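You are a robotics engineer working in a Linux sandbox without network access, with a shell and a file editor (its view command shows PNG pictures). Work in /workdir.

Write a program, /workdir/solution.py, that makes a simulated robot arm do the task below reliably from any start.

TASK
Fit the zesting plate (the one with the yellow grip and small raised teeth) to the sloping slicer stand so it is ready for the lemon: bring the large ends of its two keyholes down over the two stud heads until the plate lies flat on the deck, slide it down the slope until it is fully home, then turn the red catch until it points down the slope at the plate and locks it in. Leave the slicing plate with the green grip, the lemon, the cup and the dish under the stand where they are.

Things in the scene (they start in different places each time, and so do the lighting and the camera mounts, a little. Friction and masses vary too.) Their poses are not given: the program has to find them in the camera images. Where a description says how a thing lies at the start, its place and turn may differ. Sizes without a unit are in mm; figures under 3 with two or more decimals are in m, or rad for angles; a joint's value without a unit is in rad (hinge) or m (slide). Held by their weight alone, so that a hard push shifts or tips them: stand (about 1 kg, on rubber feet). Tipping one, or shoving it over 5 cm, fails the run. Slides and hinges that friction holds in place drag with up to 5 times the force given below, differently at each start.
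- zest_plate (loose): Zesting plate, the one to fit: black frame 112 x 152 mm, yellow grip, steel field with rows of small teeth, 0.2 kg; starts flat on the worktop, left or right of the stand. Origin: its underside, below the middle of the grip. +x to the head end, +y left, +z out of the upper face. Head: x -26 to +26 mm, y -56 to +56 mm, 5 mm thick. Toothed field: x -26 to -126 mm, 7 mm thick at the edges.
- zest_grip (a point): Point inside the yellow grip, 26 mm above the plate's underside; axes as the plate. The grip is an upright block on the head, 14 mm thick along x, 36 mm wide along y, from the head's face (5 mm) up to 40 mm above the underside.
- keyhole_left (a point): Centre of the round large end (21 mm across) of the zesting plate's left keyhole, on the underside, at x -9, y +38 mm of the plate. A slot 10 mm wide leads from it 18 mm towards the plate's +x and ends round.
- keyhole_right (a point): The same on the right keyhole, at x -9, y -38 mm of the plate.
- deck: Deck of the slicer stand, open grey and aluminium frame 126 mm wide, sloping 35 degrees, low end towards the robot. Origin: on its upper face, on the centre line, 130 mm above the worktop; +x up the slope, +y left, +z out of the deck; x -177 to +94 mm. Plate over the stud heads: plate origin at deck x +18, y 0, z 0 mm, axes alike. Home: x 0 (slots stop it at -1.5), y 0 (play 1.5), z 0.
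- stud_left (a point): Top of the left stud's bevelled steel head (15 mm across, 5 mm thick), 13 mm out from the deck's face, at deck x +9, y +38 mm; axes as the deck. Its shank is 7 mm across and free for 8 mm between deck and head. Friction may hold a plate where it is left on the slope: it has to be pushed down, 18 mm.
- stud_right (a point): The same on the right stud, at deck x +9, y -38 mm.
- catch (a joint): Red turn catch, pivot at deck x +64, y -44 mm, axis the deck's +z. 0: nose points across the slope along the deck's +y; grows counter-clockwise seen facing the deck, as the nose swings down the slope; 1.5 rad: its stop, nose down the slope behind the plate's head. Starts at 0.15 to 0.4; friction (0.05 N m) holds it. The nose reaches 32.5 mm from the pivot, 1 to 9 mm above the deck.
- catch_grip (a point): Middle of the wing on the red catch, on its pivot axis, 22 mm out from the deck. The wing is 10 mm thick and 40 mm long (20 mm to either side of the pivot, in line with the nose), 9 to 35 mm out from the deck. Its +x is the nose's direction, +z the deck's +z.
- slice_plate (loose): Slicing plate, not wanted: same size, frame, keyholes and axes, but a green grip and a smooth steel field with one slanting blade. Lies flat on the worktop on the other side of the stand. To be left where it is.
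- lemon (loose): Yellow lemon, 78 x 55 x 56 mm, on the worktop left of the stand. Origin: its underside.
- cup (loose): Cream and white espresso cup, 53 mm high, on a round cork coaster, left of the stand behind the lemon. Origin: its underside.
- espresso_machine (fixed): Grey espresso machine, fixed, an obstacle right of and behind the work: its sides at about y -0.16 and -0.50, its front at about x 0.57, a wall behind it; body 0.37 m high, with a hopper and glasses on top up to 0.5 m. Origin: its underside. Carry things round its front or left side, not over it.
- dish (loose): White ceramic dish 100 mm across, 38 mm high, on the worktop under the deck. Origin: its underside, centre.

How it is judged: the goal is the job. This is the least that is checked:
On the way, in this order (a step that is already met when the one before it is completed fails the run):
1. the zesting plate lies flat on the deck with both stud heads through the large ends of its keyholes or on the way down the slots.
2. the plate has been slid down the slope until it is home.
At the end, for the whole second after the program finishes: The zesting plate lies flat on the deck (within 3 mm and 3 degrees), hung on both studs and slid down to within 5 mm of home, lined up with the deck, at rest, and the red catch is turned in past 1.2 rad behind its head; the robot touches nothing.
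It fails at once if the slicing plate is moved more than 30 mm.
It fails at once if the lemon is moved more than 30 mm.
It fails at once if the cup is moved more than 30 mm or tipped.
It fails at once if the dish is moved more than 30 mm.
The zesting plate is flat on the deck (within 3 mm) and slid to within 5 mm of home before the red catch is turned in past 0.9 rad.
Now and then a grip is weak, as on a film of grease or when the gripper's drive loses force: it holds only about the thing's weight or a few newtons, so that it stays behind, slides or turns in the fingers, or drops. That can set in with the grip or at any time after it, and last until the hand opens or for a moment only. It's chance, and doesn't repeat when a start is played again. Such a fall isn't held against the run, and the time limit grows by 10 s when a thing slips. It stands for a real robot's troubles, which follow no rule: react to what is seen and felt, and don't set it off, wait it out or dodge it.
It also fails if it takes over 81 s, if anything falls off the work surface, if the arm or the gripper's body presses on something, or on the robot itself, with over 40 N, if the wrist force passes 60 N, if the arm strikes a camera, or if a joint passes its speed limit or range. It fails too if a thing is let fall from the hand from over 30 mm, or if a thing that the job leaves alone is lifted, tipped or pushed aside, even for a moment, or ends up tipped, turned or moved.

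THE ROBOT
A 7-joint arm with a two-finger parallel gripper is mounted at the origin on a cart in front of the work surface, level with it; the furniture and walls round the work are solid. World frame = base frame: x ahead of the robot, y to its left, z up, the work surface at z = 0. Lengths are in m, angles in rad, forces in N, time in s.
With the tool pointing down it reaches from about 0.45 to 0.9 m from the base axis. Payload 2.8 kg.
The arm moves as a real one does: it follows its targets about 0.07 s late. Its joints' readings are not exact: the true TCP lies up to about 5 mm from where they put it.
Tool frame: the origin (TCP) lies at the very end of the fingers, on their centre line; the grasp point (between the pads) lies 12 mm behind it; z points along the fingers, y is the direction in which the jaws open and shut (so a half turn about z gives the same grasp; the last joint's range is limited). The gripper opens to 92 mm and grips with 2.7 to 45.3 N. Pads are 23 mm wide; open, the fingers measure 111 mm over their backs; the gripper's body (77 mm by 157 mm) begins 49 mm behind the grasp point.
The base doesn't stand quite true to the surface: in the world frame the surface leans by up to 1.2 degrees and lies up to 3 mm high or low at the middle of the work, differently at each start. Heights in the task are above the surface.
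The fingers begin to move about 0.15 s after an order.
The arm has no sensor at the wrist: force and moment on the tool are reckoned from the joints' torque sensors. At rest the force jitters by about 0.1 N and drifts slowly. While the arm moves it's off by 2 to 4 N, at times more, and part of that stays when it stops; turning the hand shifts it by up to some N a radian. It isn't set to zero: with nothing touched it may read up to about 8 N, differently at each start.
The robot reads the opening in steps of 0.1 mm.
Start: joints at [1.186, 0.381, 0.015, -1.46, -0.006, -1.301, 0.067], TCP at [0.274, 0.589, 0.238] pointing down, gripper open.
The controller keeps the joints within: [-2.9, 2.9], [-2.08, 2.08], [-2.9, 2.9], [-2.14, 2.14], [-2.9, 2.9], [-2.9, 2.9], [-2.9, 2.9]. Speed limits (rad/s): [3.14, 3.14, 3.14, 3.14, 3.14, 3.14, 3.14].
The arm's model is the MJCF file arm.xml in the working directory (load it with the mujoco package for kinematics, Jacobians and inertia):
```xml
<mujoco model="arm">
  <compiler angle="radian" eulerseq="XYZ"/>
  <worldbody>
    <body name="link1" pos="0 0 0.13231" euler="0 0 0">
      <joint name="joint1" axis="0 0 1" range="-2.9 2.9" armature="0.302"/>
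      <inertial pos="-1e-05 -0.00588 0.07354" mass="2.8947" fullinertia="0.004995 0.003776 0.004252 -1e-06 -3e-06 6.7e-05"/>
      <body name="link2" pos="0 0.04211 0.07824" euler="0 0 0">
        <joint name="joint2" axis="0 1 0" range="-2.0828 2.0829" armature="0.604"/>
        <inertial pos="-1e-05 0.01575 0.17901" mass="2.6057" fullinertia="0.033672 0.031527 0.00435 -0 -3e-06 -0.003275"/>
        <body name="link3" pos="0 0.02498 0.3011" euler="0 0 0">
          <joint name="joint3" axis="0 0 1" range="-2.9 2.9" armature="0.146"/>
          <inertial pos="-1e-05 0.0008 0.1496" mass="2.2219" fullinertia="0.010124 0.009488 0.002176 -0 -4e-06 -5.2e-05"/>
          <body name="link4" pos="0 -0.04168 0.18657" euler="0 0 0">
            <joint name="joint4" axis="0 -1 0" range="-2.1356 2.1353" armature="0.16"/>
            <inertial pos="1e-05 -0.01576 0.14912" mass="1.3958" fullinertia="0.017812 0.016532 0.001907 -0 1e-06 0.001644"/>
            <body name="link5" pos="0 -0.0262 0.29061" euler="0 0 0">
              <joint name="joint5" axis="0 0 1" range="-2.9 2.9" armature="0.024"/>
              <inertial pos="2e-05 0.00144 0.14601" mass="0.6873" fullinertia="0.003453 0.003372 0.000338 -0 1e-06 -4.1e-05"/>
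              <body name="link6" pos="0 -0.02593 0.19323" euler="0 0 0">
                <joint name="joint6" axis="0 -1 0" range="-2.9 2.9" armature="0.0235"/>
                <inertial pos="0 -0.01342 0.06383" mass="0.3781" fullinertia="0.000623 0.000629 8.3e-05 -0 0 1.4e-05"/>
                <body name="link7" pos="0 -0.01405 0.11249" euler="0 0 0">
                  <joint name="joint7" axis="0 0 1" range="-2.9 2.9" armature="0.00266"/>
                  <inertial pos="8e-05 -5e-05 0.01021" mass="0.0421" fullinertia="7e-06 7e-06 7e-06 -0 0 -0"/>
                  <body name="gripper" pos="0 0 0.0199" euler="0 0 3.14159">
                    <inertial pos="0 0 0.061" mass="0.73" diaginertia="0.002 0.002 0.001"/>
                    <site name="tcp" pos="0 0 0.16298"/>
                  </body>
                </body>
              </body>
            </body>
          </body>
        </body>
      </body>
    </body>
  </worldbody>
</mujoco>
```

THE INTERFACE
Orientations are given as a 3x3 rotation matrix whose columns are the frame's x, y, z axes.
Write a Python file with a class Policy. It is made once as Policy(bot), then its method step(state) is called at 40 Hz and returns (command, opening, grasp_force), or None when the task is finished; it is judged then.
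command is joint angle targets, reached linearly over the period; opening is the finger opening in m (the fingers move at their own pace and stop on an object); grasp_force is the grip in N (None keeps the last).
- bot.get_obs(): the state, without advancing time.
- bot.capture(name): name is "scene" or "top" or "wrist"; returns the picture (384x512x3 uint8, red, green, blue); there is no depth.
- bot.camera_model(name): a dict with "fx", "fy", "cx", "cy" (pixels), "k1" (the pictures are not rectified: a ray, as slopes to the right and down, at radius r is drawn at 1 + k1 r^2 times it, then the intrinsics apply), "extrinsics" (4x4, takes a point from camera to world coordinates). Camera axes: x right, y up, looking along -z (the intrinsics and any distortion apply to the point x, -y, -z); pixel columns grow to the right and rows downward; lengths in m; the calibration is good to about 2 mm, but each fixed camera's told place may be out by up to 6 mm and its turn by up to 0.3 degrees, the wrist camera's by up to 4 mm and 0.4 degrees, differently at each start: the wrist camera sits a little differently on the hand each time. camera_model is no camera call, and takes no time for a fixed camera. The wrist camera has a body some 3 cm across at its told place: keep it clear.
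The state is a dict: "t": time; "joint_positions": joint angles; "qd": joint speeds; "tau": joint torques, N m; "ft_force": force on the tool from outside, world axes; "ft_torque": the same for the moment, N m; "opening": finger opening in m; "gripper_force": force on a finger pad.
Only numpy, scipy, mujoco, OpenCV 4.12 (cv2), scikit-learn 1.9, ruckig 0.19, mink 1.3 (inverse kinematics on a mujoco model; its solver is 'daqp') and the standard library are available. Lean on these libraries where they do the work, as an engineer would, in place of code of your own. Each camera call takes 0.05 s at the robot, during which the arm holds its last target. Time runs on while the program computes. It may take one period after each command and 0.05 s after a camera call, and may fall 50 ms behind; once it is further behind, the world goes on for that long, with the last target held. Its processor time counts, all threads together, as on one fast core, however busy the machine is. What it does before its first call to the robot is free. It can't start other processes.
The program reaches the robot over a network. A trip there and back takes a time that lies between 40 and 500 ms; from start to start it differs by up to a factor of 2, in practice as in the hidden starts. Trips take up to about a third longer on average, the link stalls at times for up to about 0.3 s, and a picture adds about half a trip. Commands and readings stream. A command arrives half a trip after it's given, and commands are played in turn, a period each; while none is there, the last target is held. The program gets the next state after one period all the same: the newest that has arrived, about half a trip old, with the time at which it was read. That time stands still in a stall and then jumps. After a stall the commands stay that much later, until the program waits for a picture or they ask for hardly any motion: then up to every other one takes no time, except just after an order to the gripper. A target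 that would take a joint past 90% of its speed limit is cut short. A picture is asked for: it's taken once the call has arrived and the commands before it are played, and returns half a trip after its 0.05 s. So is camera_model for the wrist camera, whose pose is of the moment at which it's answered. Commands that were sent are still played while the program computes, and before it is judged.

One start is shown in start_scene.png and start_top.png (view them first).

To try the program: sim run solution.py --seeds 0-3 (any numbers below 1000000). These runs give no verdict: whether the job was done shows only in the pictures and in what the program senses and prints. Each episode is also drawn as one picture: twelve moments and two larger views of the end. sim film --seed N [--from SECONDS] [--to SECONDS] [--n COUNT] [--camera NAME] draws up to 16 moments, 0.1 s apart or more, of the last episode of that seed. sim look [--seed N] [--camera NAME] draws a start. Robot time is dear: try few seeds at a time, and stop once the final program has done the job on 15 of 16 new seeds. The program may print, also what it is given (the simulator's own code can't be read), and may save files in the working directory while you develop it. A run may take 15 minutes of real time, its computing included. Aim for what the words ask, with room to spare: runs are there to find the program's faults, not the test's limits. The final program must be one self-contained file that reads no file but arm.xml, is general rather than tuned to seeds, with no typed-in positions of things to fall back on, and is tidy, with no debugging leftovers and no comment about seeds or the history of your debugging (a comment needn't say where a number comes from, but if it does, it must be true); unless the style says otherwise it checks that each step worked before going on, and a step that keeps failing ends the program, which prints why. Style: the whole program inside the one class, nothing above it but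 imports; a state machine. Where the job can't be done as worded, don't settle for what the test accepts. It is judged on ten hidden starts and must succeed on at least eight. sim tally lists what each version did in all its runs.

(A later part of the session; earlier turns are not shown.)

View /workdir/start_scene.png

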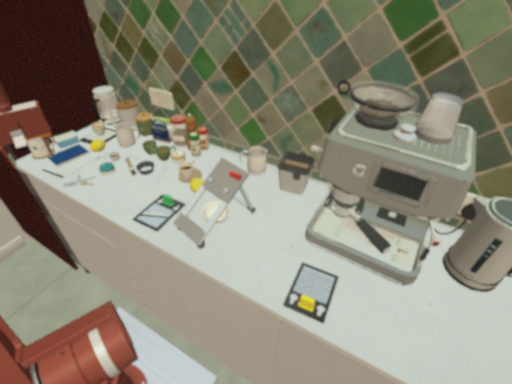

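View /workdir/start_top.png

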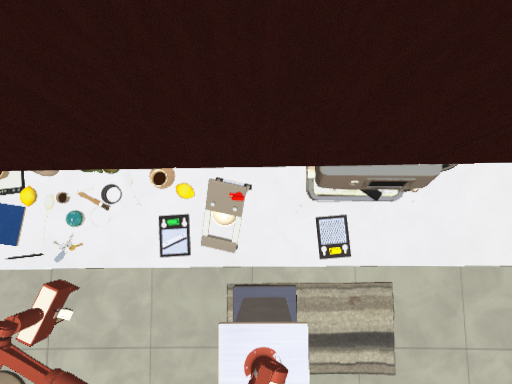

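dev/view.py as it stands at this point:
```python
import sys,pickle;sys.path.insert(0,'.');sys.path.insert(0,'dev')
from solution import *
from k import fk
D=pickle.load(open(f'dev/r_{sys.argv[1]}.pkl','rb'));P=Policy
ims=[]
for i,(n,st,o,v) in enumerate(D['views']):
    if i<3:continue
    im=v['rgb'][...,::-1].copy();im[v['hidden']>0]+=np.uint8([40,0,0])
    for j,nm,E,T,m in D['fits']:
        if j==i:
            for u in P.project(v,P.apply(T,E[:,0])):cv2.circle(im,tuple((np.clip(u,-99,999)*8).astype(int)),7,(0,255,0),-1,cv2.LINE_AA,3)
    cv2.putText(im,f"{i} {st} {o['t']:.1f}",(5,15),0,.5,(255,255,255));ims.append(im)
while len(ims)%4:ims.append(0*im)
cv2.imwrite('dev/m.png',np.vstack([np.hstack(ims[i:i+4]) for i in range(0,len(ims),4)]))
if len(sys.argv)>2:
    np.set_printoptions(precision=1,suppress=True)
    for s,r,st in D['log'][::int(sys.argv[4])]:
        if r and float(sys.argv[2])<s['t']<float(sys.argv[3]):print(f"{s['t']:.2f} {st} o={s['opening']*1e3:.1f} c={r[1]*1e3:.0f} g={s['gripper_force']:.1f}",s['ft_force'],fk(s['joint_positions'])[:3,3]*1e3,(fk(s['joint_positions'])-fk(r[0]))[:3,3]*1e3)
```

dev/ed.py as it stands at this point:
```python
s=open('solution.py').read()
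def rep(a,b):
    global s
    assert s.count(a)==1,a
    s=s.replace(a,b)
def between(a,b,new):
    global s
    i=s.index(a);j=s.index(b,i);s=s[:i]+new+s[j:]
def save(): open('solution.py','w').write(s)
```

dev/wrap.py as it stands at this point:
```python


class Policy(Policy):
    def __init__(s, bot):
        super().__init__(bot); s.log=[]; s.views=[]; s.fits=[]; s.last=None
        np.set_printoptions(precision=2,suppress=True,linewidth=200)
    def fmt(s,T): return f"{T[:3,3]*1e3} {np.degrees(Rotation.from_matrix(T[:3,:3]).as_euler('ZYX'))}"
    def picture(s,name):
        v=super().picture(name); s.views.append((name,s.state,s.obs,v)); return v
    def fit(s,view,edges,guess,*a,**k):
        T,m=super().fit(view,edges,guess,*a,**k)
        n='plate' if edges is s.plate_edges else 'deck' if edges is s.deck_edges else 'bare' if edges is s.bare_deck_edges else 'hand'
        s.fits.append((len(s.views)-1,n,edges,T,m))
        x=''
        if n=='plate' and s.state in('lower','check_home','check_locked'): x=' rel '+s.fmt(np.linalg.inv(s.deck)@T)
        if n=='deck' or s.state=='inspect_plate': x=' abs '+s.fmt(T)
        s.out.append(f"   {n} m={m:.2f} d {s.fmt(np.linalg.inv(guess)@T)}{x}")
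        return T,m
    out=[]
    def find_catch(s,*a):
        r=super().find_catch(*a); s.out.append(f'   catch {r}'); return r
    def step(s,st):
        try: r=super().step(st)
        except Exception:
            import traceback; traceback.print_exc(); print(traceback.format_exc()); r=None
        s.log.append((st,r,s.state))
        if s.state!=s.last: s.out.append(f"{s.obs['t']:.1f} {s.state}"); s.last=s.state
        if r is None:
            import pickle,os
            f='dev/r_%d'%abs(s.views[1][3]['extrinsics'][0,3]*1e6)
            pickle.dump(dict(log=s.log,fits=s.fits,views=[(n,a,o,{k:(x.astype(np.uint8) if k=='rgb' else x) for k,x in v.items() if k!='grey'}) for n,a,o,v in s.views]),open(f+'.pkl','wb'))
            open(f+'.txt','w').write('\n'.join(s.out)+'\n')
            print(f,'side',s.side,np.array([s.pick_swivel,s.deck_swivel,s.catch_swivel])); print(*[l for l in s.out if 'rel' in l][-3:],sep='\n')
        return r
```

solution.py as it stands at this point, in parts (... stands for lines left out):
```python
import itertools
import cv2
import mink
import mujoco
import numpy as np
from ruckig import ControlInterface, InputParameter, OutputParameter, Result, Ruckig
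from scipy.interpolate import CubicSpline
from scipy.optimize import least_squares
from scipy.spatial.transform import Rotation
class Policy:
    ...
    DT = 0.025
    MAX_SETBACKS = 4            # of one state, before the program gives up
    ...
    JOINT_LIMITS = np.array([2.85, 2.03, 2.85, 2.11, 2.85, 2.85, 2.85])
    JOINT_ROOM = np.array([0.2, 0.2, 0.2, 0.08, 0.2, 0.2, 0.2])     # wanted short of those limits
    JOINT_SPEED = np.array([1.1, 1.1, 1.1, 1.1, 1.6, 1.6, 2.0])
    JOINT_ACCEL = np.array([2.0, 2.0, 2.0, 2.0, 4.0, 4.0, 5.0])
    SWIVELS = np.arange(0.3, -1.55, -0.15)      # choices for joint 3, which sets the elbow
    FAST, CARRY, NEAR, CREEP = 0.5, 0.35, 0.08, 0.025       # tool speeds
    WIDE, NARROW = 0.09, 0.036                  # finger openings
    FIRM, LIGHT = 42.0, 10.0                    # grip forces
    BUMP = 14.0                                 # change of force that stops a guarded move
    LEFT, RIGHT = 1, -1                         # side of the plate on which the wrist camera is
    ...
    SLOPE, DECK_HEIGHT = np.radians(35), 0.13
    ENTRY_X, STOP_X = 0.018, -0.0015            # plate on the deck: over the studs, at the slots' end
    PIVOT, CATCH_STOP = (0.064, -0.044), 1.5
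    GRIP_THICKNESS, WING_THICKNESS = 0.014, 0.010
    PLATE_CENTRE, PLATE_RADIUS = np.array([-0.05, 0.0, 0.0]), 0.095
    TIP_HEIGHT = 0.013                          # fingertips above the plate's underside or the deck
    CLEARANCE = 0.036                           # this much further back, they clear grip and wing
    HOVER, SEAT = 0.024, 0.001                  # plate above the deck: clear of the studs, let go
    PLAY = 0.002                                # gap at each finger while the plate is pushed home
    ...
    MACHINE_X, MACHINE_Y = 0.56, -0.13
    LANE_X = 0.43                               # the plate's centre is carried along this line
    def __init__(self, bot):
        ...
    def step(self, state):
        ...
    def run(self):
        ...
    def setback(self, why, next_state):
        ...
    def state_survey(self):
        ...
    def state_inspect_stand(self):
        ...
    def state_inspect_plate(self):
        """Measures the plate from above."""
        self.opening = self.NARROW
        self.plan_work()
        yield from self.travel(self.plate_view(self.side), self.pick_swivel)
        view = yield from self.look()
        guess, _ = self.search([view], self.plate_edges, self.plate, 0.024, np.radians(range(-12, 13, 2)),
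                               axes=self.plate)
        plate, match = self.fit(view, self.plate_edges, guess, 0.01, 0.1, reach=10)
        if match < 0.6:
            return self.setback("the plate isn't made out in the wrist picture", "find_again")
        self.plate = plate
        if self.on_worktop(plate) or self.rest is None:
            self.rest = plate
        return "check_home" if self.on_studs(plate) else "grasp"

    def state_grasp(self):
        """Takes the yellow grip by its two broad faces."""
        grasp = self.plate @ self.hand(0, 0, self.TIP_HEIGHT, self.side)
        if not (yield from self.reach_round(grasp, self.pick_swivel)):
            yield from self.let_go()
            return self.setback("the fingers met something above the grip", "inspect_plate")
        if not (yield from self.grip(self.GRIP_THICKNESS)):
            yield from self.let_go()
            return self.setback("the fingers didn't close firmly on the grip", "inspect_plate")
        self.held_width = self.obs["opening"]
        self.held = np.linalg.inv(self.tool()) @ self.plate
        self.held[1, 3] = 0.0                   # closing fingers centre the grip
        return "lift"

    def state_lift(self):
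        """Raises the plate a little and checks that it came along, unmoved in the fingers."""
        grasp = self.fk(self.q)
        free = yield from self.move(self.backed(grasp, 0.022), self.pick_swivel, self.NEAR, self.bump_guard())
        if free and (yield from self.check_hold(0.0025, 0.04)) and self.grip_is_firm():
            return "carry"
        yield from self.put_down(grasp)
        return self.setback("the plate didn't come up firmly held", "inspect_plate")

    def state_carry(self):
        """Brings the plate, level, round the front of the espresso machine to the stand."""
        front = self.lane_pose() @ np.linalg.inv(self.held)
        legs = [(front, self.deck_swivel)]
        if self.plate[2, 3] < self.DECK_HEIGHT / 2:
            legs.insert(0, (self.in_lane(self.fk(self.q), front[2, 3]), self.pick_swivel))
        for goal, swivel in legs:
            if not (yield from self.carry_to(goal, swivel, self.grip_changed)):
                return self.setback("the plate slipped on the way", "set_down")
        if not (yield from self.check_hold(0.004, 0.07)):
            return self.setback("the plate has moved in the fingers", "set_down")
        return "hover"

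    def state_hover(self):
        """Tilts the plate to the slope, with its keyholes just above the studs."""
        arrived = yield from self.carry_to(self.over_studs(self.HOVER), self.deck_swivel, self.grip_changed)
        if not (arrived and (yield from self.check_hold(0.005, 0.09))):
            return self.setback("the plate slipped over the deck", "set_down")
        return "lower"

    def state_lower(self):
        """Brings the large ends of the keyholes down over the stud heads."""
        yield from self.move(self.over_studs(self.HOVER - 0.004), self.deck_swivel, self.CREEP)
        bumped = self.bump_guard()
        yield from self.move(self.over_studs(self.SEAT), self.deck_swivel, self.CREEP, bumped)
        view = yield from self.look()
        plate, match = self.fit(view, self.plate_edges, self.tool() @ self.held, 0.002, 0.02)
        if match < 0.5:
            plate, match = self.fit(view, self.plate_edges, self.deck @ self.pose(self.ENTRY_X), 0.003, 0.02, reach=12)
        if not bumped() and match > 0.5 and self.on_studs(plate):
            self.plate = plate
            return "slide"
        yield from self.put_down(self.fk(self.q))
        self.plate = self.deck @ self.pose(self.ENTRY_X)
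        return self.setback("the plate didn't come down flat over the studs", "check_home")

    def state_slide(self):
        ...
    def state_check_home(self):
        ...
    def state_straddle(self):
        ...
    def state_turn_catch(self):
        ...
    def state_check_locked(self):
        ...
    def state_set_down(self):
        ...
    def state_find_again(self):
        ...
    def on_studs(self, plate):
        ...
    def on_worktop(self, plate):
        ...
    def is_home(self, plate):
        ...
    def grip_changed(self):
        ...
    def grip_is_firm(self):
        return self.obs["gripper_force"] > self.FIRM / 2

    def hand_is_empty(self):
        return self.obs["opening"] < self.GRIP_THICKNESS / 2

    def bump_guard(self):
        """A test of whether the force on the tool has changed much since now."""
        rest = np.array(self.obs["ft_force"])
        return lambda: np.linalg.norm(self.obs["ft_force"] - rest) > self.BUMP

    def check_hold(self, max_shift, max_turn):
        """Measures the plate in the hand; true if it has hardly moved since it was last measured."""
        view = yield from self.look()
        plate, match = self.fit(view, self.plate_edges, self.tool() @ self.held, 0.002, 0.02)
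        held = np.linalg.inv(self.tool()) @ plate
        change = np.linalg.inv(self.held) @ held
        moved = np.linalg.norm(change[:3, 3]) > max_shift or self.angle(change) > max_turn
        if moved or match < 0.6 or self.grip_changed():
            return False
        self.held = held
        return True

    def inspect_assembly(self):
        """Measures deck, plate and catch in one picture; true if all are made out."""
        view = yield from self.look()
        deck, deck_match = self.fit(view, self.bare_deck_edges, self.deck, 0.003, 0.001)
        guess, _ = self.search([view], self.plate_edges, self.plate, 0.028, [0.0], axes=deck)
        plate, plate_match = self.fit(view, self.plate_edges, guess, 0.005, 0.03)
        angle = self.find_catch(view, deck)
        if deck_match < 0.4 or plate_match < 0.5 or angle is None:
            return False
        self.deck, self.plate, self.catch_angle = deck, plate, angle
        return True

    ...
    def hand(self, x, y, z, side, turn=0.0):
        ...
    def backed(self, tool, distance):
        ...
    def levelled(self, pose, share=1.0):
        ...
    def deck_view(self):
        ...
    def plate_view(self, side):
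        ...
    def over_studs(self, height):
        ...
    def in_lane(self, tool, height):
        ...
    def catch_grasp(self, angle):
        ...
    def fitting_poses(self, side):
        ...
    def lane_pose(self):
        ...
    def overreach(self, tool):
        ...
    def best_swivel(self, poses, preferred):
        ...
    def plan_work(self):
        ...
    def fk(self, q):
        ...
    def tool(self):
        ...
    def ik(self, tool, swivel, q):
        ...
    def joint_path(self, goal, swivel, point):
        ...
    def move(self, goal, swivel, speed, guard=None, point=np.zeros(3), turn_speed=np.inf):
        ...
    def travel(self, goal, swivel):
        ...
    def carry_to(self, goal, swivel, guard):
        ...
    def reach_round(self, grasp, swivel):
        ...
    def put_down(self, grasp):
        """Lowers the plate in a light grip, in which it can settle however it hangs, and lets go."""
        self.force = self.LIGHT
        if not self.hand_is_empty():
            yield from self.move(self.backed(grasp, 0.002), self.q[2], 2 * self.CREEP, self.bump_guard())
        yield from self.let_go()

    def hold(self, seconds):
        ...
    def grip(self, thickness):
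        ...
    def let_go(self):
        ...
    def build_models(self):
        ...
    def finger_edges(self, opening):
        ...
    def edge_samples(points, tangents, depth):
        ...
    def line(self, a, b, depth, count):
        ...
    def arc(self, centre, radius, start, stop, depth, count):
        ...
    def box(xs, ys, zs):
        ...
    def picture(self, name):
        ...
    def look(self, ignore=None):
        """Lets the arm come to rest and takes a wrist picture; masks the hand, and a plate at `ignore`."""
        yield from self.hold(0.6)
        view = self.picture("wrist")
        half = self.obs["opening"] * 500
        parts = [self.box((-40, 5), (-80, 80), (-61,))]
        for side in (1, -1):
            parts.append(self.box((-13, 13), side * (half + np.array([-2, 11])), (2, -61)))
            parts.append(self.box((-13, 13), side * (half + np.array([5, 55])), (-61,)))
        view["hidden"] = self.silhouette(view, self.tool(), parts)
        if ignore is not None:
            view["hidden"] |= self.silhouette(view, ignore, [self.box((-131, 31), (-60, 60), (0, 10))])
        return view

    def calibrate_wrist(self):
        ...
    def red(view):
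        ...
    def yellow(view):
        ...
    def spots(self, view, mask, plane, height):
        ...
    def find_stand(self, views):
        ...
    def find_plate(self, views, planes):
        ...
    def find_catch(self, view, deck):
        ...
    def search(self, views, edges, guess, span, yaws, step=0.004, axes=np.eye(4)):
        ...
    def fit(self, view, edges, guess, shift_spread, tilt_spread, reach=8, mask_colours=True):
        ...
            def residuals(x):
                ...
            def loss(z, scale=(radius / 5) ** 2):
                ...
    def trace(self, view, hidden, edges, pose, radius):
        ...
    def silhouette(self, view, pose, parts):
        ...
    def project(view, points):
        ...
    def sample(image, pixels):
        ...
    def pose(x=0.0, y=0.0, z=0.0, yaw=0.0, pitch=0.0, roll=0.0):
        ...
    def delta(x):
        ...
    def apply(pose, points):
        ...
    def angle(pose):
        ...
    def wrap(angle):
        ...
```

```bash
cd /workdir; mkdir -p dev/old; mv dev/r_* dev/old; sh dev/go.sh 2-4; sh dev/go.sh 13-15
```

```text
seed 2: ran (37.44 s, 0.56 s of it while the program computed)
  peaks (forces smoothed over 0.04 s; joint_speed as a share of its limit): {'wrist_N': 2.72, 'joint_speed': 0.65}
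  printed:
    Plate home, catch at 1.50 rad.
    dev/r_477683 side -1 [-0.3  -0.75 -0.75]
       plate m=0.97 d [-0.02 -0.01 -0.04] [ 0.01  0.1  -0.  ] rel [18.07 -0.11  0.99] [ 0.    0.09 -0.01]
       plate m=1.00 d [-3.7   0.52 -0.69] [ 0.02 -0.02  0.03] rel [-1.2   0.52 -0.69] [ 0.02 -0.02  0.03]
       plate m=1.00 d [-0.03 -0.01 -0.08] [ 0.03  0.18 -0.15] rel [-1.39  0.49 -0.81] [ 0.04  0.16 -0.12]
seed 3: ran (65.81 s, 0.88 s of it while the program computed)
  peaks (forces smoothed over 0.04 s; joint_speed as a share of its limit): {'wrist_N': 18.33, 'joint_speed': 0.63}
  printed:
    20.5 s, carry: the plate has moved in the fingers; next: set_down
    Plate home, catch at 1.50 rad.
    dev/r_469205 side -1 [-0.45 -1.5  -1.5 ]
       plate m=0.99 d [-0.02  0.    0.06] [0.01 0.16 0.18] rel [17.99  0.06  1.03] [0.01 0.16 0.19]
       plate m=1.00 d [ 0.46  0.58 -0.51] [ 0.05  0.13 -0.08] rel [-1.04  0.58 -0.51] [ 0.05  0.13 -0.08]
       plate m=1.00 d [-0.02  0.97 -0.13] [0.39 0.05 0.17] rel [-1.19  1.5  -0.8 ] [0.41 0.18 0.09]
seed 4: ran (37.29 s, 0.53 s of it while the program computed)
  peaks (forces smoothed over 0.04 s; joint_speed as a share of its limit): {'wrist_N': 6.44, 'joint_speed': 0.64}
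  printed:
    Plate home, catch at 1.50 rad.
    dev/r_515248 side -1 [-0.3  -0.75 -0.75]
       plate m=0.94 d [-0.01 -0.01 -0.03] [ 0.    0.05 -0.04] rel [18.07 -0.1   0.99] [-0.01  0.04 -0.04]
       plate m=1.00 d [ 0.25  0.77 -0.57] [ 0.05  0.   -0.06] rel [-1.25  0.77 -0.57] [ 0.05  0.   -0.06]
       plate m=1.00 d [-3.7  -0.1  -0.23] [ 0.07  0.15 -0.02] rel [-1.12  0.49 -1.02] [ 0.07  0.15 -0.08]
seed 2 drawn, picture: /workdir/pics/film_10_2.png
seed 3 drawn, picture: /workdir/pics/film_10_3.png
seed 4 drawn, picture: /workdir/pics/film_10_4.png
3 run
seed 13: ran (35.25 s, 0.57 s of it while the program computed)
  peaks (forces smoothed over 0.04 s; joint_speed as a share of its limit): {'wrist_N': 3.92, 'joint_speed': 0.63}
  printed:
    Plate home, catch at 1.51 rad.
    dev/r_514621 side -1 [-0.3  -0.75 -0.75]
       plate m=0.97 d [-0.01 -0.03 -0.11] [-0.    0.06 -0.14] rel [18.03 -0.06  0.9 ] [-0.    0.05 -0.14]
       plate m=1.00 d [ 0.45  0.42 -0.75] [ 0.01  0.14 -0.1 ] rel [-1.05  0.42 -0.75] [ 0.01  0.14 -0.1 ]
       plate m=1.00 d [-0.17  0.   -0.15] [-0.03 -0.01  0.04] rel [-1.53  0.45 -1.15] [-0.05  0.14 -0.06]
seed 14: ran (40.58 s, 0.55 s of it while the program computed)
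  peaks (forces smoothed over 0.04 s; joint_speed as a share of its limit): {'wrist_N': 4.25, 'joint_speed': 0.63}
  printed:
    Plate home, catch at 1.50 rad.
    dev/r_459696 side -1 [-0.6 -1.5 -1.5]
       plate m=0.97 d [-0.06 -0.06 -0.15] [ 0.01  0.21 -0.26] rel [17.94 -0.03  0.85] [ 0.03  0.21 -0.25]
       plate m=1.00 d [-3.64  0.76 -0.22] [ 0.01  0.21 -0.27] rel [-1.14  0.76 -0.22] [ 0.01  0.21 -0.27]
       plate m=1.00 d [-3.85  0.23 -0.12] [ 0.14  0.2  -0.01] rel [-0.88  0.64 -0.69] [ 0.13  0.41 -0.27]
seed 15: ran (40.31 s, 0.68 s of it while the program computed)
  peaks (forces smoothed over 0.04 s; joint_speed as a share of its limit): {'wrist_N': 7.93, 'joint_speed': 0.65}
  printed:
    Plate home, catch at 1.50 rad.
    dev/r_471798 side 1 [-0.3 -0.9 -0.9]
       plate m=0.96 d [-0.01  0.    0.01] [-0.   -0.01  0.03] rel [18.01  0.02  1.02] [-0.   -0.01  0.03]
       plate m=1.00 d [-3.65  0.54 -0.5 ] [ 0.01  0.04 -0.14] rel [-1.15  0.55 -0.5 ] [ 0.01  0.04 -0.14]
       plate m=1.00 d [-0.11  0.03 -0.11] [ 0.04  0.1  -0.04] rel [-1.4   0.56 -0.9 ] [-0.03  0.14 -0.17]
seed 13 drawn, picture: /workdir/pics/film_13_13.png
seed 14 drawn, picture: /workdir/pics/film_13_14.png
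seed 15 drawn, picture: /workdir/pics/film_13_15.png
3 run
```

```bash
cd /workdir; cat dev/r_469205.txt dev/r_471798.txt; python dev/view.py 469205 13 30 10
```

View /workdir/dev/m.png

View /workdir/pics/film_10_3.png

```text
0.0 survey
   hand m=1.00 d [ 0.11 -0.32 -2.29] [-0.22 -0.    0.  ]
   hand m=0.99 d [0.11 0.04 0.2 ] [ 0.11 -0.    0.  ]
0.6 inspect_stand
   deck m=0.86 d [-2.89 -0.22 -2.1 ] [-0.68 -1.54  0.47] abs [559.58  53.32 126.62] [  2.15 -36.54   0.95]
   deck m=0.75 d [-0.05 -1.57  0.4 ] [-0.02 -0.   -0.  ] abs [559.38  51.74 126.89] [  2.13 -36.54   0.97]
8.0 inspect_plate
   plate m=1.00 d [-1.71  3.72 -7.27] [0.73 0.54 1.64] abs [ 491.46 -279.02   -7.27] [-95.27   0.54   1.64]
12.7 grasp
14.9 lift
   plate m=1.00 d [-0.13 -0.5   0.05] [-0.15 -0.01  0.23]
16.6 carry
   plate m=0.97 d [ 0.15  1.79 -7.43] [-0.01 -0.56  1.75]
20.5 set_down
27.6 inspect_stand
   deck m=0.83 d [-0.04  1.68 -0.31] [0.05 0.01 0.03] abs [559.45  53.42 126.64] [  2.2  -36.53   0.96]
   deck m=0.76 d [ 0.07 -1.67  0.31] [-0.06 -0.   -0.  ] abs [559.4   51.74 126.9 ] [  2.12 -36.53   1.  ]
33.9 inspect_plate
   plate m=1.00 d [-0.67  0.74 -0.17] [-0.16  0.07 -0.03] abs [ 492.27 -278.42   -7.41] [-95.43   0.62   1.6 ]
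38.5 grasp
40.8 lift
   plate m=1.00 d [-0.15 -0.21  0.28] [-0.04  0.18  0.15]
42.5 carry
   plate m=1.00 d [0.02 0.11 0.08] [0.03 0.15 0.02]
46.4 hover
   plate m=1.00 d [-0.17  0.04  0.02] [0.   0.   0.07]
48.5 lower
   plate m=0.99 d [-0.02  0.    0.06] [0.01 0.16 0.18] rel [17.99  0.06  1.03] [0.01 0.16 0.19]
51.3 slide
54.8 check_home
   bare m=0.82 d [0.13 0.05 0.16] [0.02 0.   0.  ]
   plate m=1.00 d [ 0.46  0.58 -0.51] [ 0.05  0.13 -0.08] rel [-1.04  0.58 -0.51] [ 0.05  0.13 -0.08]
   catch 0.35
56.3 turn_catch
62.1 check_locked
   bare m=0.80 d [-0.15  1.04  0.05] [ 0.32 -0.    0.  ]
   plate m=1.00 d [-0.02  0.97 -0.13] [0.39 0.05 0.17] rel [-1.19  1.5  -0.8 ] [0.41 0.18 0.09]
   catch 1.5
64.3 done
0.0 survey
   hand m=0.93 d [ 0.21 -3.97 -2.71] [-0.08 -0.01  0.  ]
   hand m=1.00 d [0.17 0.04 0.25] [ 0.06 -0.01  0.  ]
1.1 inspect_stand
   deck m=0.91 d [ 0.4  -0.38 -0.26] [-1.39  0.1   1.07] abs [582.38 200.63 130.01] [-13.69 -34.89   2.04]
   deck m=0.71 d [ 0.21 -1.55  0.05] [ 0.03 -0.    0.  ] abs [582.19 199.08 130.13] [-13.66 -34.89   2.02]
5.8 inspect_plate
   plate m=1.00 d [-2.41 -3.64 -9.86] [-1.38  1.   -1.34] abs [ 434.29 -396.47   -9.86] [-169.38    1.     -1.34]
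10.2 grasp
12.7 lift
   plate m=0.99 d [-0.    0.63  0.49] [-0.07  0.06  0.43]
14.5 carry
   plate m=0.99 d [-0.16  0.08 -0.02] [-0.01  0.1   0.22]
18.9 hover
   plate m=0.99 d [-0.16 -0.02  0.03] [ 0.01  0.04 -0.02]
21.2 lower
   plate m=0.96 d [-0.01  0.    0.01] [-0.   -0.01  0.03] rel [18.01  0.02  1.02] [-0.   -0.01  0.03]
24.1 slide
27.5 check_home
   bare m=0.69 d [0.14 0.02 0.29] [0.08 0.   0.  ]
   plate m=1.00 d [-3.65  0.54 -0.5 ] [ 0.01  0.04 -0.14] rel [-1.15  0.55 -0.5 ] [ 0.01  0.04 -0.14]
   catch 0.28
30.6 turn_catch
36.5 check_locked
   bare m=0.71 d [-0.13 -0.09 -0.09] [-0.01  0.    0.  ]
   plate m=1.00 d [-0.11  0.03 -0.11] [ 0.04  0.1  -0.04] rel [-1.4   0.56 -0.9 ] [-0.03  0.14 -0.17]
   catch 1.5
38.8 done
13.10 grasp o=36.0 c=36 g=0.0 [-1.1 -0.3  0.5] [ 492.1 -268.9   69.8] [ 2.2  8.7 23.3]
13.35 grasp o=36.0 c=36 g=0.0 [-1.1 -0.3 -2.5] [ 489.7 -279.6   43.3] [-0.3 -0.2  1.6]
13.60 grasp o=36.0 c=36 g=0.0 [ 0.3 -0.1 -1.7] [ 490.3 -278.6   41.5] [0.1 0.7 5. ]
13.85 grasp o=36.0 c=36 g=0.0 [-0.9 -1.5 -0.4] [ 490.4 -278.6   33.1] [-0.2  0.6 13. ]
14.09 grasp o=36.0 c=36 g=0.0 [-1.5 -0.2 -1.3] [ 491.1 -278.1   16.2] [0.  1.  8.8]
14.34 grasp o=36.0 c=36 g=0.0 [-0.8 -0.5 -0.2] [ 491.1 -278.6    6.1] [0.1 0.5 0.4]
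14.59 grasp o=36.0 c=0 g=0.0 [-1.9 -1.  -0.3] [ 491.2 -278.9    5.7] [ 0.1  0.2 -0.1]
14.85 grasp o=20.1 c=0 g=0.0 [-2.3 -0.5 -0.5] [ 491.1 -279.1    5.7] [ 0.  0. -0.]
14.93 lift o=13.8 c=0 g=42.0 [-2.9 -0.5 -0.4] [ 491.1 -279.1    5.7] [-0.  -0.  -0.4]
15.33 lift o=13.9 c=0 g=26.0 [-3.1 -0.8 -0.7] [ 491.1 -279.1    5.7] [ 0.2  0.  -8.7]
15.60 lift o=13.9 c=0 g=26.0 [-2.3  0.7 -1.2] [ 489.6 -279.1    9.1] [ -0.9   0.2 -16.7]
15.85 lift o=13.9 c=0 g=26.0 [-1.5 -0.7 -3.2] [ 489.2 -279.6   22.4] [-1.3 -0.4 -5.3]
16.10 lift o=13.9 c=0 g=26.0 [-1.3 -1.5 -3.1] [ 489.9 -279.9   27.5] [-0.5 -0.6 -0.2]
16.35 lift o=13.9 c=0 g=26.0 [-1.7 -1.5 -1.9] [ 490.3 -279.4   27.7] [-0.2 -0.2 -0.1]
16.78 carry o=13.9 c=0 g=26.0 [-2.6 -1.5 -2.2] [ 490.4 -279.3   27.7] [ 2.  -0.  -3.9]
17.04 carry o=13.9 c=0 g=26.0 [-0.4 -0.3 -3.3] [ 486.4 -279.6   39.8] [ 19.3  -0.3 -34.2]
17.29 carry o=13.8 c=0 g=42.0 [-1.3 -0.1 -0.9] [ 459.9 -278.8   93.6] [ 23.3   0.5 -40.5]
17.54 carry o=13.8 c=0 g=42.0 [-1.  -0.3 -1.7] [ 433.4 -278.3  145.1] [  7.6   0.9 -10.4]
17.78 carry o=13.8 c=0 g=42.0 [-0.8  0.2 -2.6] [ 426.3 -279.   156.4] [ 0.  -1.4  0.7]
18.03 carry o=13.8 c=0 g=42.0 [-2.1 -2.8 -2.5] [ 426.  -278.   156.8] [ -6.  -18.7   1. ]
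18.27 carry o=13.8 c=0 g=42.0 [-1.2 -1.5 -1.1] [ 433.1 -254.6  156.7] [-11.3 -38.4   0.9]
18.54 carry o=13.8 c=0 g=42.0 [-1.2  0.1 -1.6] [ 446.9 -206.8  156.5] [-11.6 -48.    0.7]
18.79 carry o=13.8 c=0 g=42.0 [ 0.8 -2.  -1.5] [ 458.8 -147.3  154.6] [-11.  -50.1  -1.2]
19.02 carry o=13.8 c=0 g=42.0 [ 0.2 -5.4 -1.4] [468.9 -89.5 154.4] [ -8.3 -56.6  -1.3]
19.28 carry o=13.8 c=0 g=42.0 [-0.3 -2.9 -1.9] [476.2 -23.1 154.3] [ -3.7 -44.5  -1.4]
19.53 carry o=13.8 c=0 g=42.0 [-1.  -4.2 -1.1] [478.3  28.8 153.8] [ -1.8 -17.9  -1.9]
19.79 carry o=13.8 c=0 g=42.0 [-0.4 -3.3 -2.9] [479.   48.6 154.1] [-1.1 -0.8 -1.6]
20.04 carry o=13.8 c=0 g=42.0 [-1.1 -1.5 -1. ] [479.9  48.  155.5] [-0.2 -1.3 -0.2]
20.27 carry o=13.8 c=0 g=42.0 [-1.4 -3.7 -1.8] [480.1  48.2 155.7] [ 0.  -1.1 -0. ]
20.73 set_down o=13.8 c=0 g=42.0 [-0.9 -2.8 -2.2] [480.1  49.4 155.7] [ 0.   0.1 -0. ]
20.98 set_down o=13.8 c=0 g=42.0 [-0.8 -2.8 -2.5] [480.1  49.4 155.7] [ 0.   0.1 -2.3]
21.23 set_down o=13.8 c=0 g=42.0 [-0.8 -4.  -1.1] [480.1  49.3 160.9] [ -0.   -0.  -16.4]
21.48 set_down o=13.8 c=0 g=42.0 [-1.1 -2.9 -1.5] [480.3  49.3 180.9] [ 0.2  0.  -1.8]
21.73 set_down o=13.8 c=0 g=42.0 [ 0.5 -2.5 -1.1] [479.9  48.9 183.4] [-0.2  6.8  0.6]
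21.98 set_down o=13.8 c=0 g=42.0 [ 0.5 -1.2 -3.2] [481.1  39.7 184.4] [ 1.4 29.9  1.6]
22.23 set_down o=13.8 c=0 g=42.0 [ 0.  -2.3 -1.9] [480.5  -0.3 184.5] [ 4.3 44.4  1.8]
22.48 set_down o=13.8 c=0 g=42.0 [-1.2 -2.8 -1.4] [476.1 -58.6 184.9] [ 7.  43.2  2.1]
22.73 set_down o=13.8 c=0 g=42.0 [-0.7 -2.1 -1.2] [ 467.8 -116.7  184.9] [ 8.9 39.8  2.1]
22.98 set_down o=13.8 c=0 g=42.0 [-2.1 -2.3 -3.1] [ 457.6 -168.2  184.8] [11.  39.8  2. ]
23.22 set_down o=13.8 c=0 g=42.0 [ 0.4 -0.6 -2.4] [ 445.5 -217.   184.7] [11.3 34.7  1.9]
23.48 set_down o=13.8 c=0 g=42.0 [-0.8  0.6 -1.7] [ 432.5 -260.4  184.6] [ 5.4 14.4  1.9]
23.73 set_down o=13.8 c=0 g=42.0 [-1.3  0.4 -1. ] [ 426.8 -278.8  184.5] [1.1 0.3 1.8]
23.98 set_down o=13.8 c=0 g=42.0 [-2.6  0.2 -0.9] [ 426.3 -279.   183.3] [-4.2  0.1  9.3]
24.23 set_down o=13.8 c=0 g=42.0 [-2.3 -0.6 -0.2] [ 435.  -278.4  167.6] [-23.3   0.9  44.6]
24.48 set_down o=13.8 c=0 g=42.0 [-1.3 -1.6 -1.9] [ 464.3 -279.5  109.1] [-20.9  -0.1  35.8]
24.72 set_down o=13.8 c=0 g=42.0 [-2.  -0.9 -3.4] [ 484.8 -279.    68. ] [-4.5  0.6  2.3]
24.96 set_down o=13.9 c=0 g=10.0 [-1.7  0.  -2.2] [ 489.1 -279.4   65.7] [-0.2  0.1  2.5]
25.22 set_down o=13.9 c=0 g=10.0 [-1.1  0.6 -1.8] [ 490.5 -279.6   62.4] [ 0.8 -0.2  9.6]
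25.46 set_down o=13.9 c=0 g=10.0 [-0.6 -0.1 -1.7] [ 491.1 -279.5   51.5] [ 1.1 -0.1 11.1]
25.71 set_down o=13.9 c=0 g=10.0 [-0.9 -1.2  0.1] [ 490.8 -278.8   38.4] [ 0.3  0.4 10.5]
25.98 set_down o=13.9 c=0 g=10.0 [-0.3  0.1 -4. ] [ 491.1 -278.5   25. ] [0.3 0.7 9.4]
26.23 set_down o=13.9 c=0 g=10.0 [-2.3  0.3  7.2] [ 491.4 -278.6   14.1] [0.4 0.6 5.8]
26.48 set_down o=13.9 c=36 g=10.0 [-4.   4.7 18.3] [ 491.9 -278.6   12.3] [0.9 0.5 4.3]
26.73 set_down o=33.1 c=36 g=0.0 [-1.9 -2.  -1. ] [ 490.6 -279.1    8.8] [-0.4  0.1  0.8]
26.97 set_down o=36.0 c=36 g=0.0 [-0.8 -1.7  0.1] [ 489.7 -278.9    8. ] [-1.2  0.2 -3.2]
27.22 set_down o=36.0 c=36 g=0.0 [-1.5 -0.5 -1.1] [ 488.5 -278.9   11.6] [ -1.8   0.4 -19.7]
27.47 set_down o=36.0 c=36 g=0.0 [-1.5  0.9 -0.8] [ 488.8 -279.3   34.2] [-1.2  0.1 -9.6]
27.77 inspect_stand o=36.0 c=90 g=0.0 [-1.1 -2.5 -1.3] [ 489.4 -279.6   43.9] [-0.3 -1.3 -0.9]
28.02 inspect_stand o=59.7 c=90 g=0.0 [-3.1 -0.6 -1.3] [ 489.6 -277.9   46.6] [  3.  -16.5 -10.2]
28.27 inspect_stand o=89.7 c=90 g=0.0 [-0.8 -1.3  0.8] [ 487.5 -255.5   63.5] [  8.2 -34.6 -22.1]
28.52 inspect_stand o=90.0 c=90 g=0.0 [-0.8 -0.6 -1.2] [ 479.7 -209.3   96.1] [  9.9 -41.1 -27. ]
28.77 inspect_stand o=90.0 c=90 g=0.0 [-2.  -3.   1.3] [ 470.3 -153.2  133.8] [ 10.2 -37.3 -26.5]
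29.02 inspect_stand o=90.0 c=90 g=0.0 [-0.8 -1.9 -0.4] [ 459.3 -101.8  168.7] [  6.3 -25.4 -19.6]
29.27 inspect_stand o=90.0 c=90 g=0.0 [-1.6 -3.2  1.5] [451.8 -68.7 191.7] [ 1.6 -7.9 -7.7]
29.52 inspect_stand o=90.0 c=90 g=0.0 [ 0.5 -2.4  0.1] [450.2 -58.9 199.6] [ 0.1  0.9 -0.4]
29.77 inspect_stand o=90.0 c=90 g=0.0 [-0.5 -1.1  0.7] [450.5 -60.4 200.4] [-3.4 -7.5 -1.2]
```

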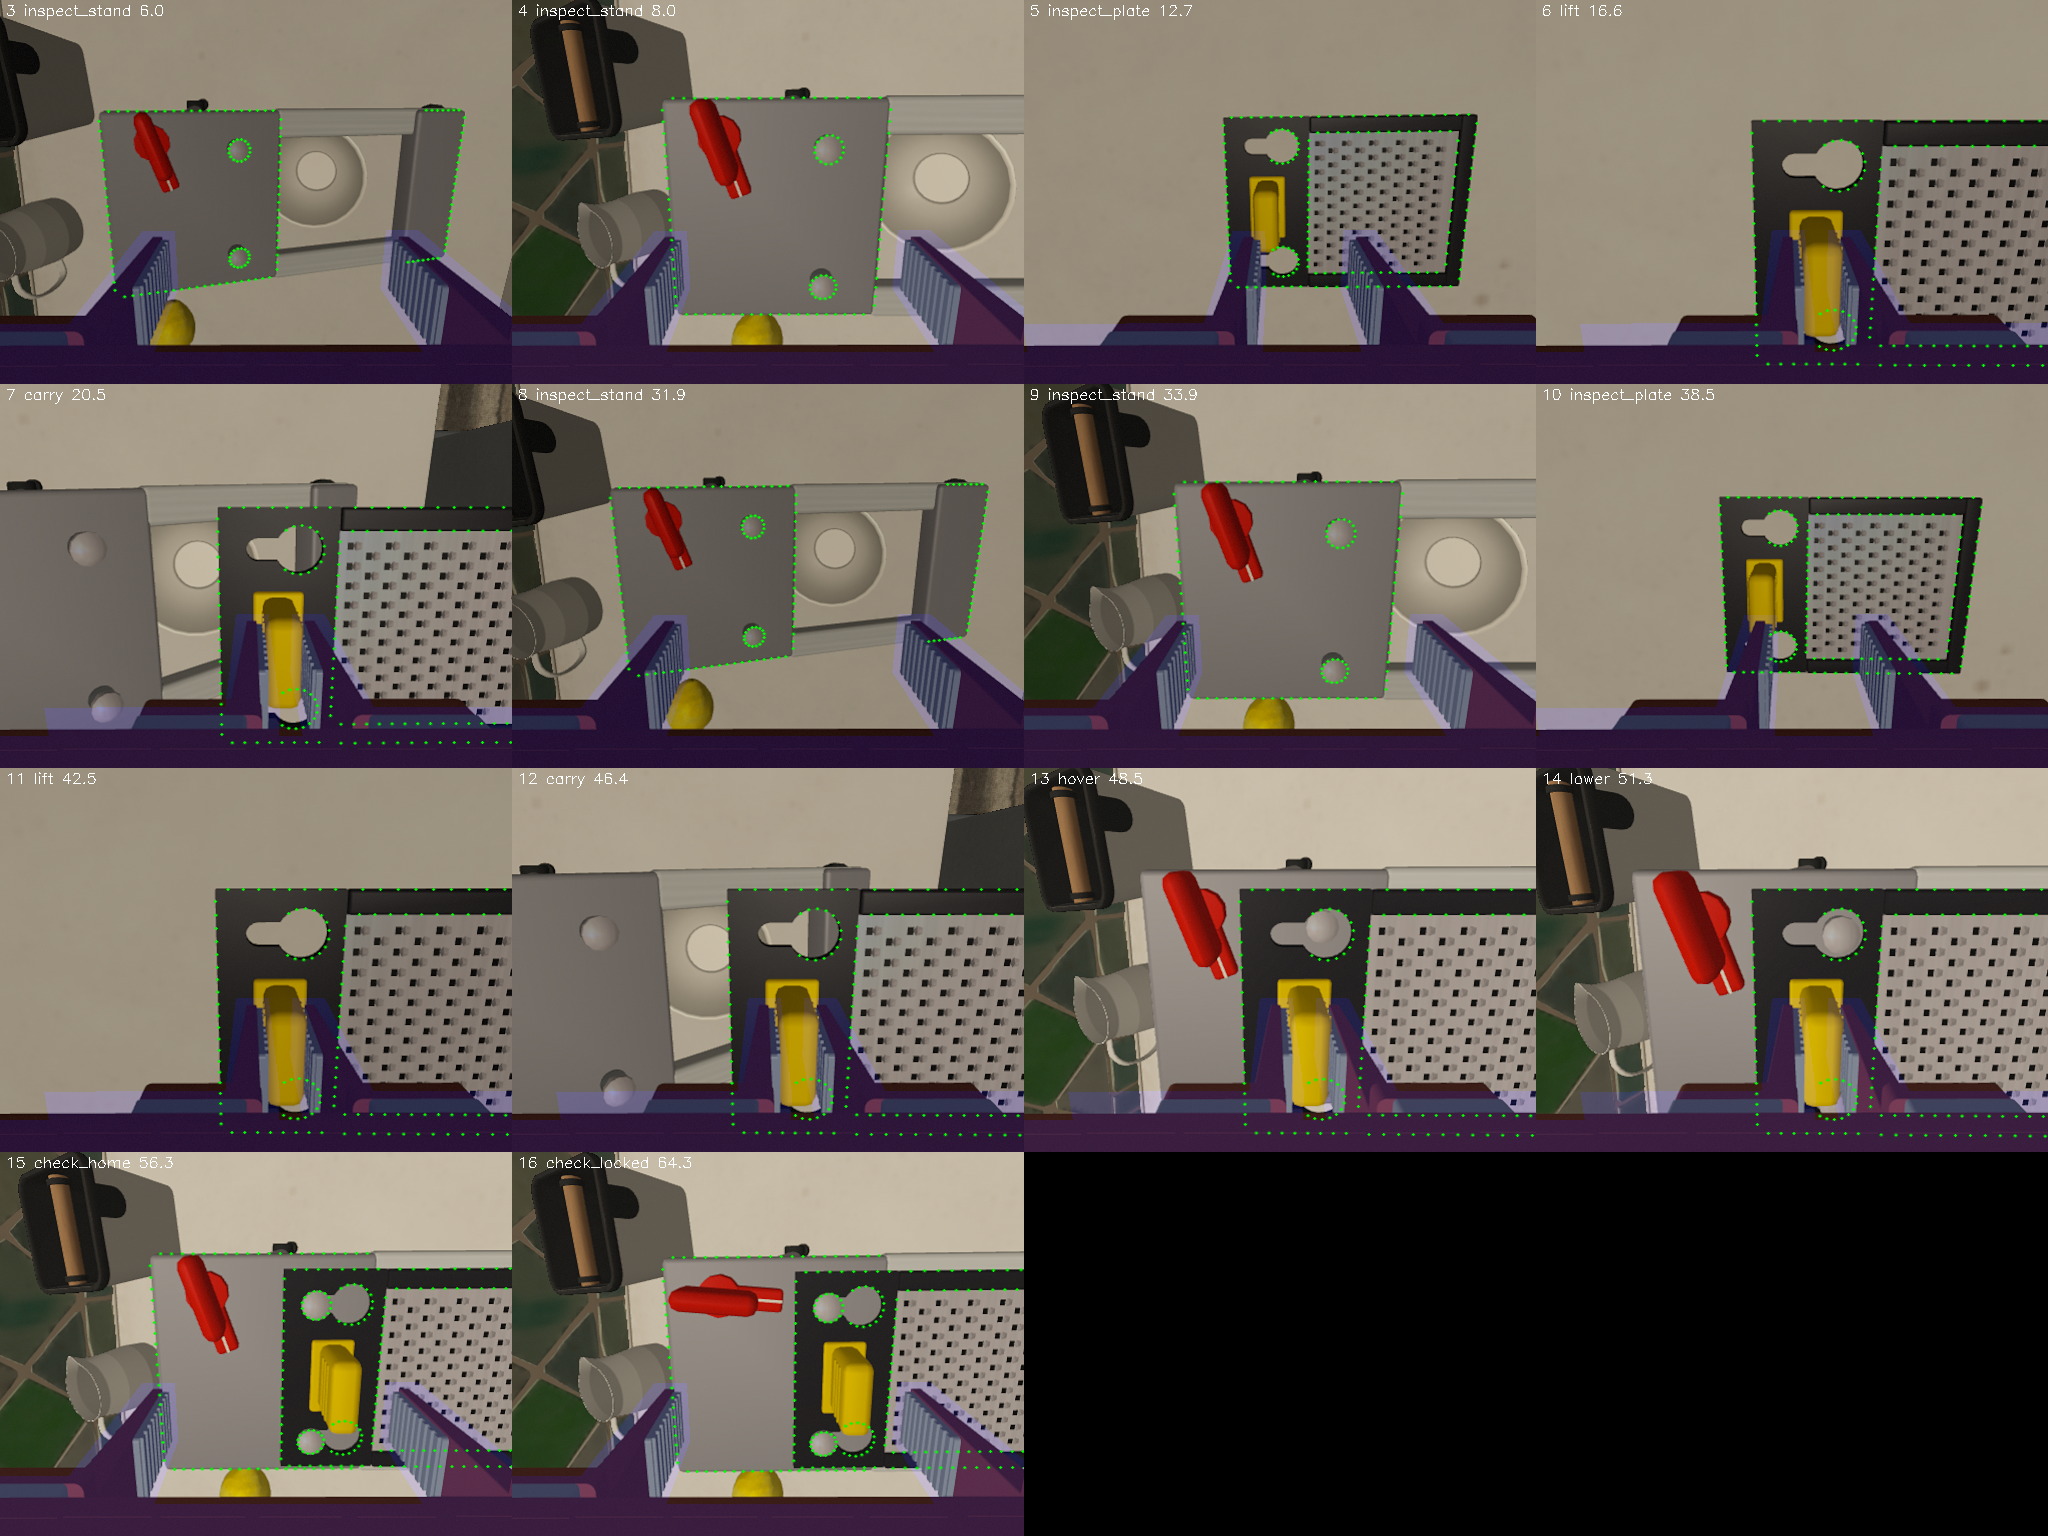

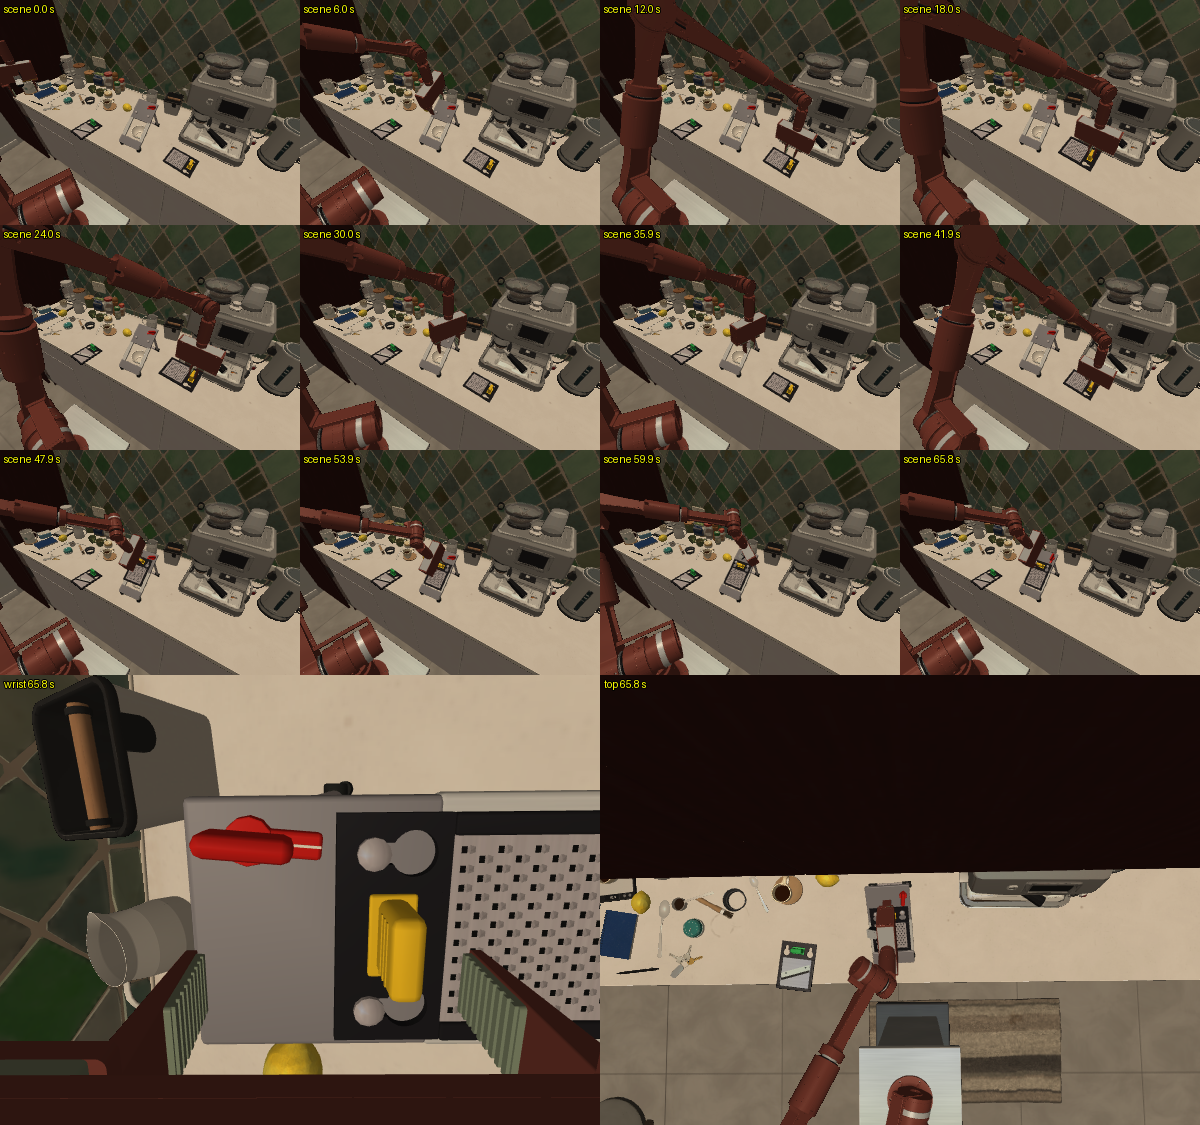

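```bash
cd /workdir; python - <<'E'
import sys;sys.path.insert(0,'dev')
from ed import *
rep('self.obs["gripper_force"] > self.FIRM / 2','self.obs["gripper_force"] > 0.85 * self.FIRM')
between("    def check_hold","    def inspect_assembly",'''    def find_in_hand(self):
        """Looks at the plate between the fingers, where it may have sunk: its pose, or None."""
        view = yield from self.look()
        fits = []
        for sunk in (0.0, 0.006, 0.012):
            fits.append(self.fit(view, self.plate_edges, self.tool() @ self.pose(z=sunk) @ self.held, 0.003, 0.03))
            if fits[-1][1] > 0.9:
                break
        plate, match = max(fits, key=lambda f: f[1])
        return plate if match > 0.7 else None

    def check_hold(self, max_shift, max_turn):
        """Measures the plate in the hand; true if it is this near to where it was meant to be held."""
        plate = yield from self.find_in_hand()
        if plate is None:
            return False
        self.held = np.linalg.inv(self.tool()) @ plate
        slip = self.held @ self.hand(0, 0, self.TIP_HEIGHT, self.side)
        return np.linalg.norm(slip[:3, 3]) < max_shift and self.angle(slip) < max_turn and not self.grip_changed()

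''')
rep("check_hold(0.0025, 0.04)","check_hold(0.003, 0.04)")
rep("check_hold(0.004, 0.07)","check_hold(0.011, 0.15)")
rep("check_hold(0.005, 0.09)","check_hold(0.014, 0.2)")
between("        bumped = self.bump_guard()","            self.plate = plate\n            return \"slide\"",'''        yield from self.move(self.over_studs(self.SEAT), self.deck_swivel, self.CREEP, self.bump_guard())
        plate = yield from self.find_in_hand()
        if plate is not None and self.on_studs(plate):
''')
rep('''        yield from self.put_down(self.fk(self.q))
        self.plate = self.deck @ self.pose(self.ENTRY_X)
''','''        yield from self.let_go()
        self.plate = self.deck @ self.pose(self.ENTRY_X) if plate is None else plate
''')
rep('''            yield from self.move(self.backed(grasp, 0.002), self.q[2], 2 * self.CREEP, self.bump_guard())
''','''            sunk = max(self.held[2, 3] - self.TIP_HEIGHT, 0.0)
            yield from self.move(self.backed(grasp, sunk + 0.002), self.q[2], 2 * self.CREEP, self.bump_guard())
''')
rep('''        parts = [self.box((-40, 5), (-80, 80), (-61,))]''','''        parts = [self.box((-40, 7), (-80, 80), (-61,))]''')
save()
s=open('dev/wrap.py').read()
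s=s.replace("        s.log.append((st,r,s.state))","""        if FAULT and r:
            if s.t0 is None and s.state==FAULT[0]: s.t0=st['t']
            if s.t0 is not None and not s.over:
                dt=st['t']-s.t0-FAULT[1]
                if dt>FAULT[3] or (dt>0 and r[1]>0): s.over=True
                elif dt>0: r=(r[0],.04,r[2]) if FAULT[2]=='drop' else (r[0],r[1],FAULT[2])
        s.log.append((st,r,s.state))""").replace("    out=[]","    out=[];t0=None;over=False")
open('dev/wrap.py','w').write(s)
E
cat > dev/go.sh <<'E'
cd /workdir; (cat solution.py; echo "FAULT=${2:-None}"; cat dev/wrap.py) > dev/t.py; sim run dev/t.py --seeds $1
E
mv dev/r_* dev/old; sh dev/go.sh 5 "('carry',1.6,'drop',.4)"; sh dev/go.sh 6 "('hover',0.3,'drop',.4)"; sh dev/go.sh 7 "('carry',1.8,2.7,30)"
```

```text
seed 5: ran (62.58 s, 0.78 s of it while the program computed)
  peaks (forces smoothed over 0.04 s; joint_speed as a share of its limit): {'wrist_N': 3.32, 'joint_speed': 0.63}
  printed:
    16.0 s, lift: the plate didn't come up firmly held; next: inspect_plate
    23.7 s, carry: the plate slipped on the way; next: set_down
    24.0 s, set_down: the plate has fallen; next: find_again
    Plate home, catch at 1.50 rad.
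    dev/r_472369 side -1 [-0.9  -0.75 -0.75]
       plate m=1.00 d [-0.01 -0.    0.04] [0.   0.03 0.06] rel [17.99  0.11  1.02] [0.01 0.03 0.06]
       plate m=1.00 d [-3.76  0.47 -0.8 ] [ 0.02  0.15 -0.05] rel [-1.26  0.47 -0.8 ] [ 0.02  0.15 -0.05]
       plate m=1.00 d [0.   0.02 0.17] [ 0.03  0.06 -0.05] rel [-1.59  0.55 -0.81] [ 0.04  0.21 -0.09]
seed 5 drawn, picture: /workdir/pics/film_14_5.png
1 run
seed 6: ran (33.91 s, 0.64 s of it while the program computed)
  peaks (forces smoothed over 0.04 s; joint_speed as a share of its limit): {'wrist_N': 3.27, 'joint_speed': 0.6}
  printed:
    18.5 s, hover: the plate slipped over the deck; next: set_down
    18.8 s, set_down: the plate has fallen; next: find_again
    22.8 s, find_again: the zesting plate isn't seen lying anywhere; next: find_again
    26.0 s, find_again: the zesting plate isn't seen lying anywhere; next: find_again
    29.2 s, find_again: the zesting plate isn't seen lying anywhere; next: find_again
    Gave up in state 'find_again': the zesting plate isn't seen lying anywhere
    dev/r_500526 side -1 [-0.3  -1.05 -1.05]
seed 6 drawn, picture: /workdir/pics/film_15_6.png
1 run
seed 7: ran (35.64 s, 0.47 s of it while the program computed)
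  peaks (forces smoothed over 0.04 s; joint_speed as a share of its limit): {'wrist_N': 4.09, 'joint_speed': 0.63}
  printed:
    Plate home, catch at 1.49 rad.
    dev/r_483888 side -1 [-0.3  -0.75 -0.75]
       plate m=1.00 d [-0.02  0.01  0.06] [0.02 0.19 0.17] rel [18.    0.03  1.07] [0.02 0.18 0.17]
       plate m=1.00 d [ 0.23  0.55 -0.86] [-0.02  0.07  0.03] rel [-1.27  0.55 -0.86] [-0.02  0.07  0.03]
       plate m=1.00 d [-0.07  0.2  -0.05] [0.01 0.01 0.01] rel [-1.57  0.9  -1.17] [0.01 0.08 0.03]
seed 7 drawn, picture: /workdir/pics/film_16_7.png
1 run
```

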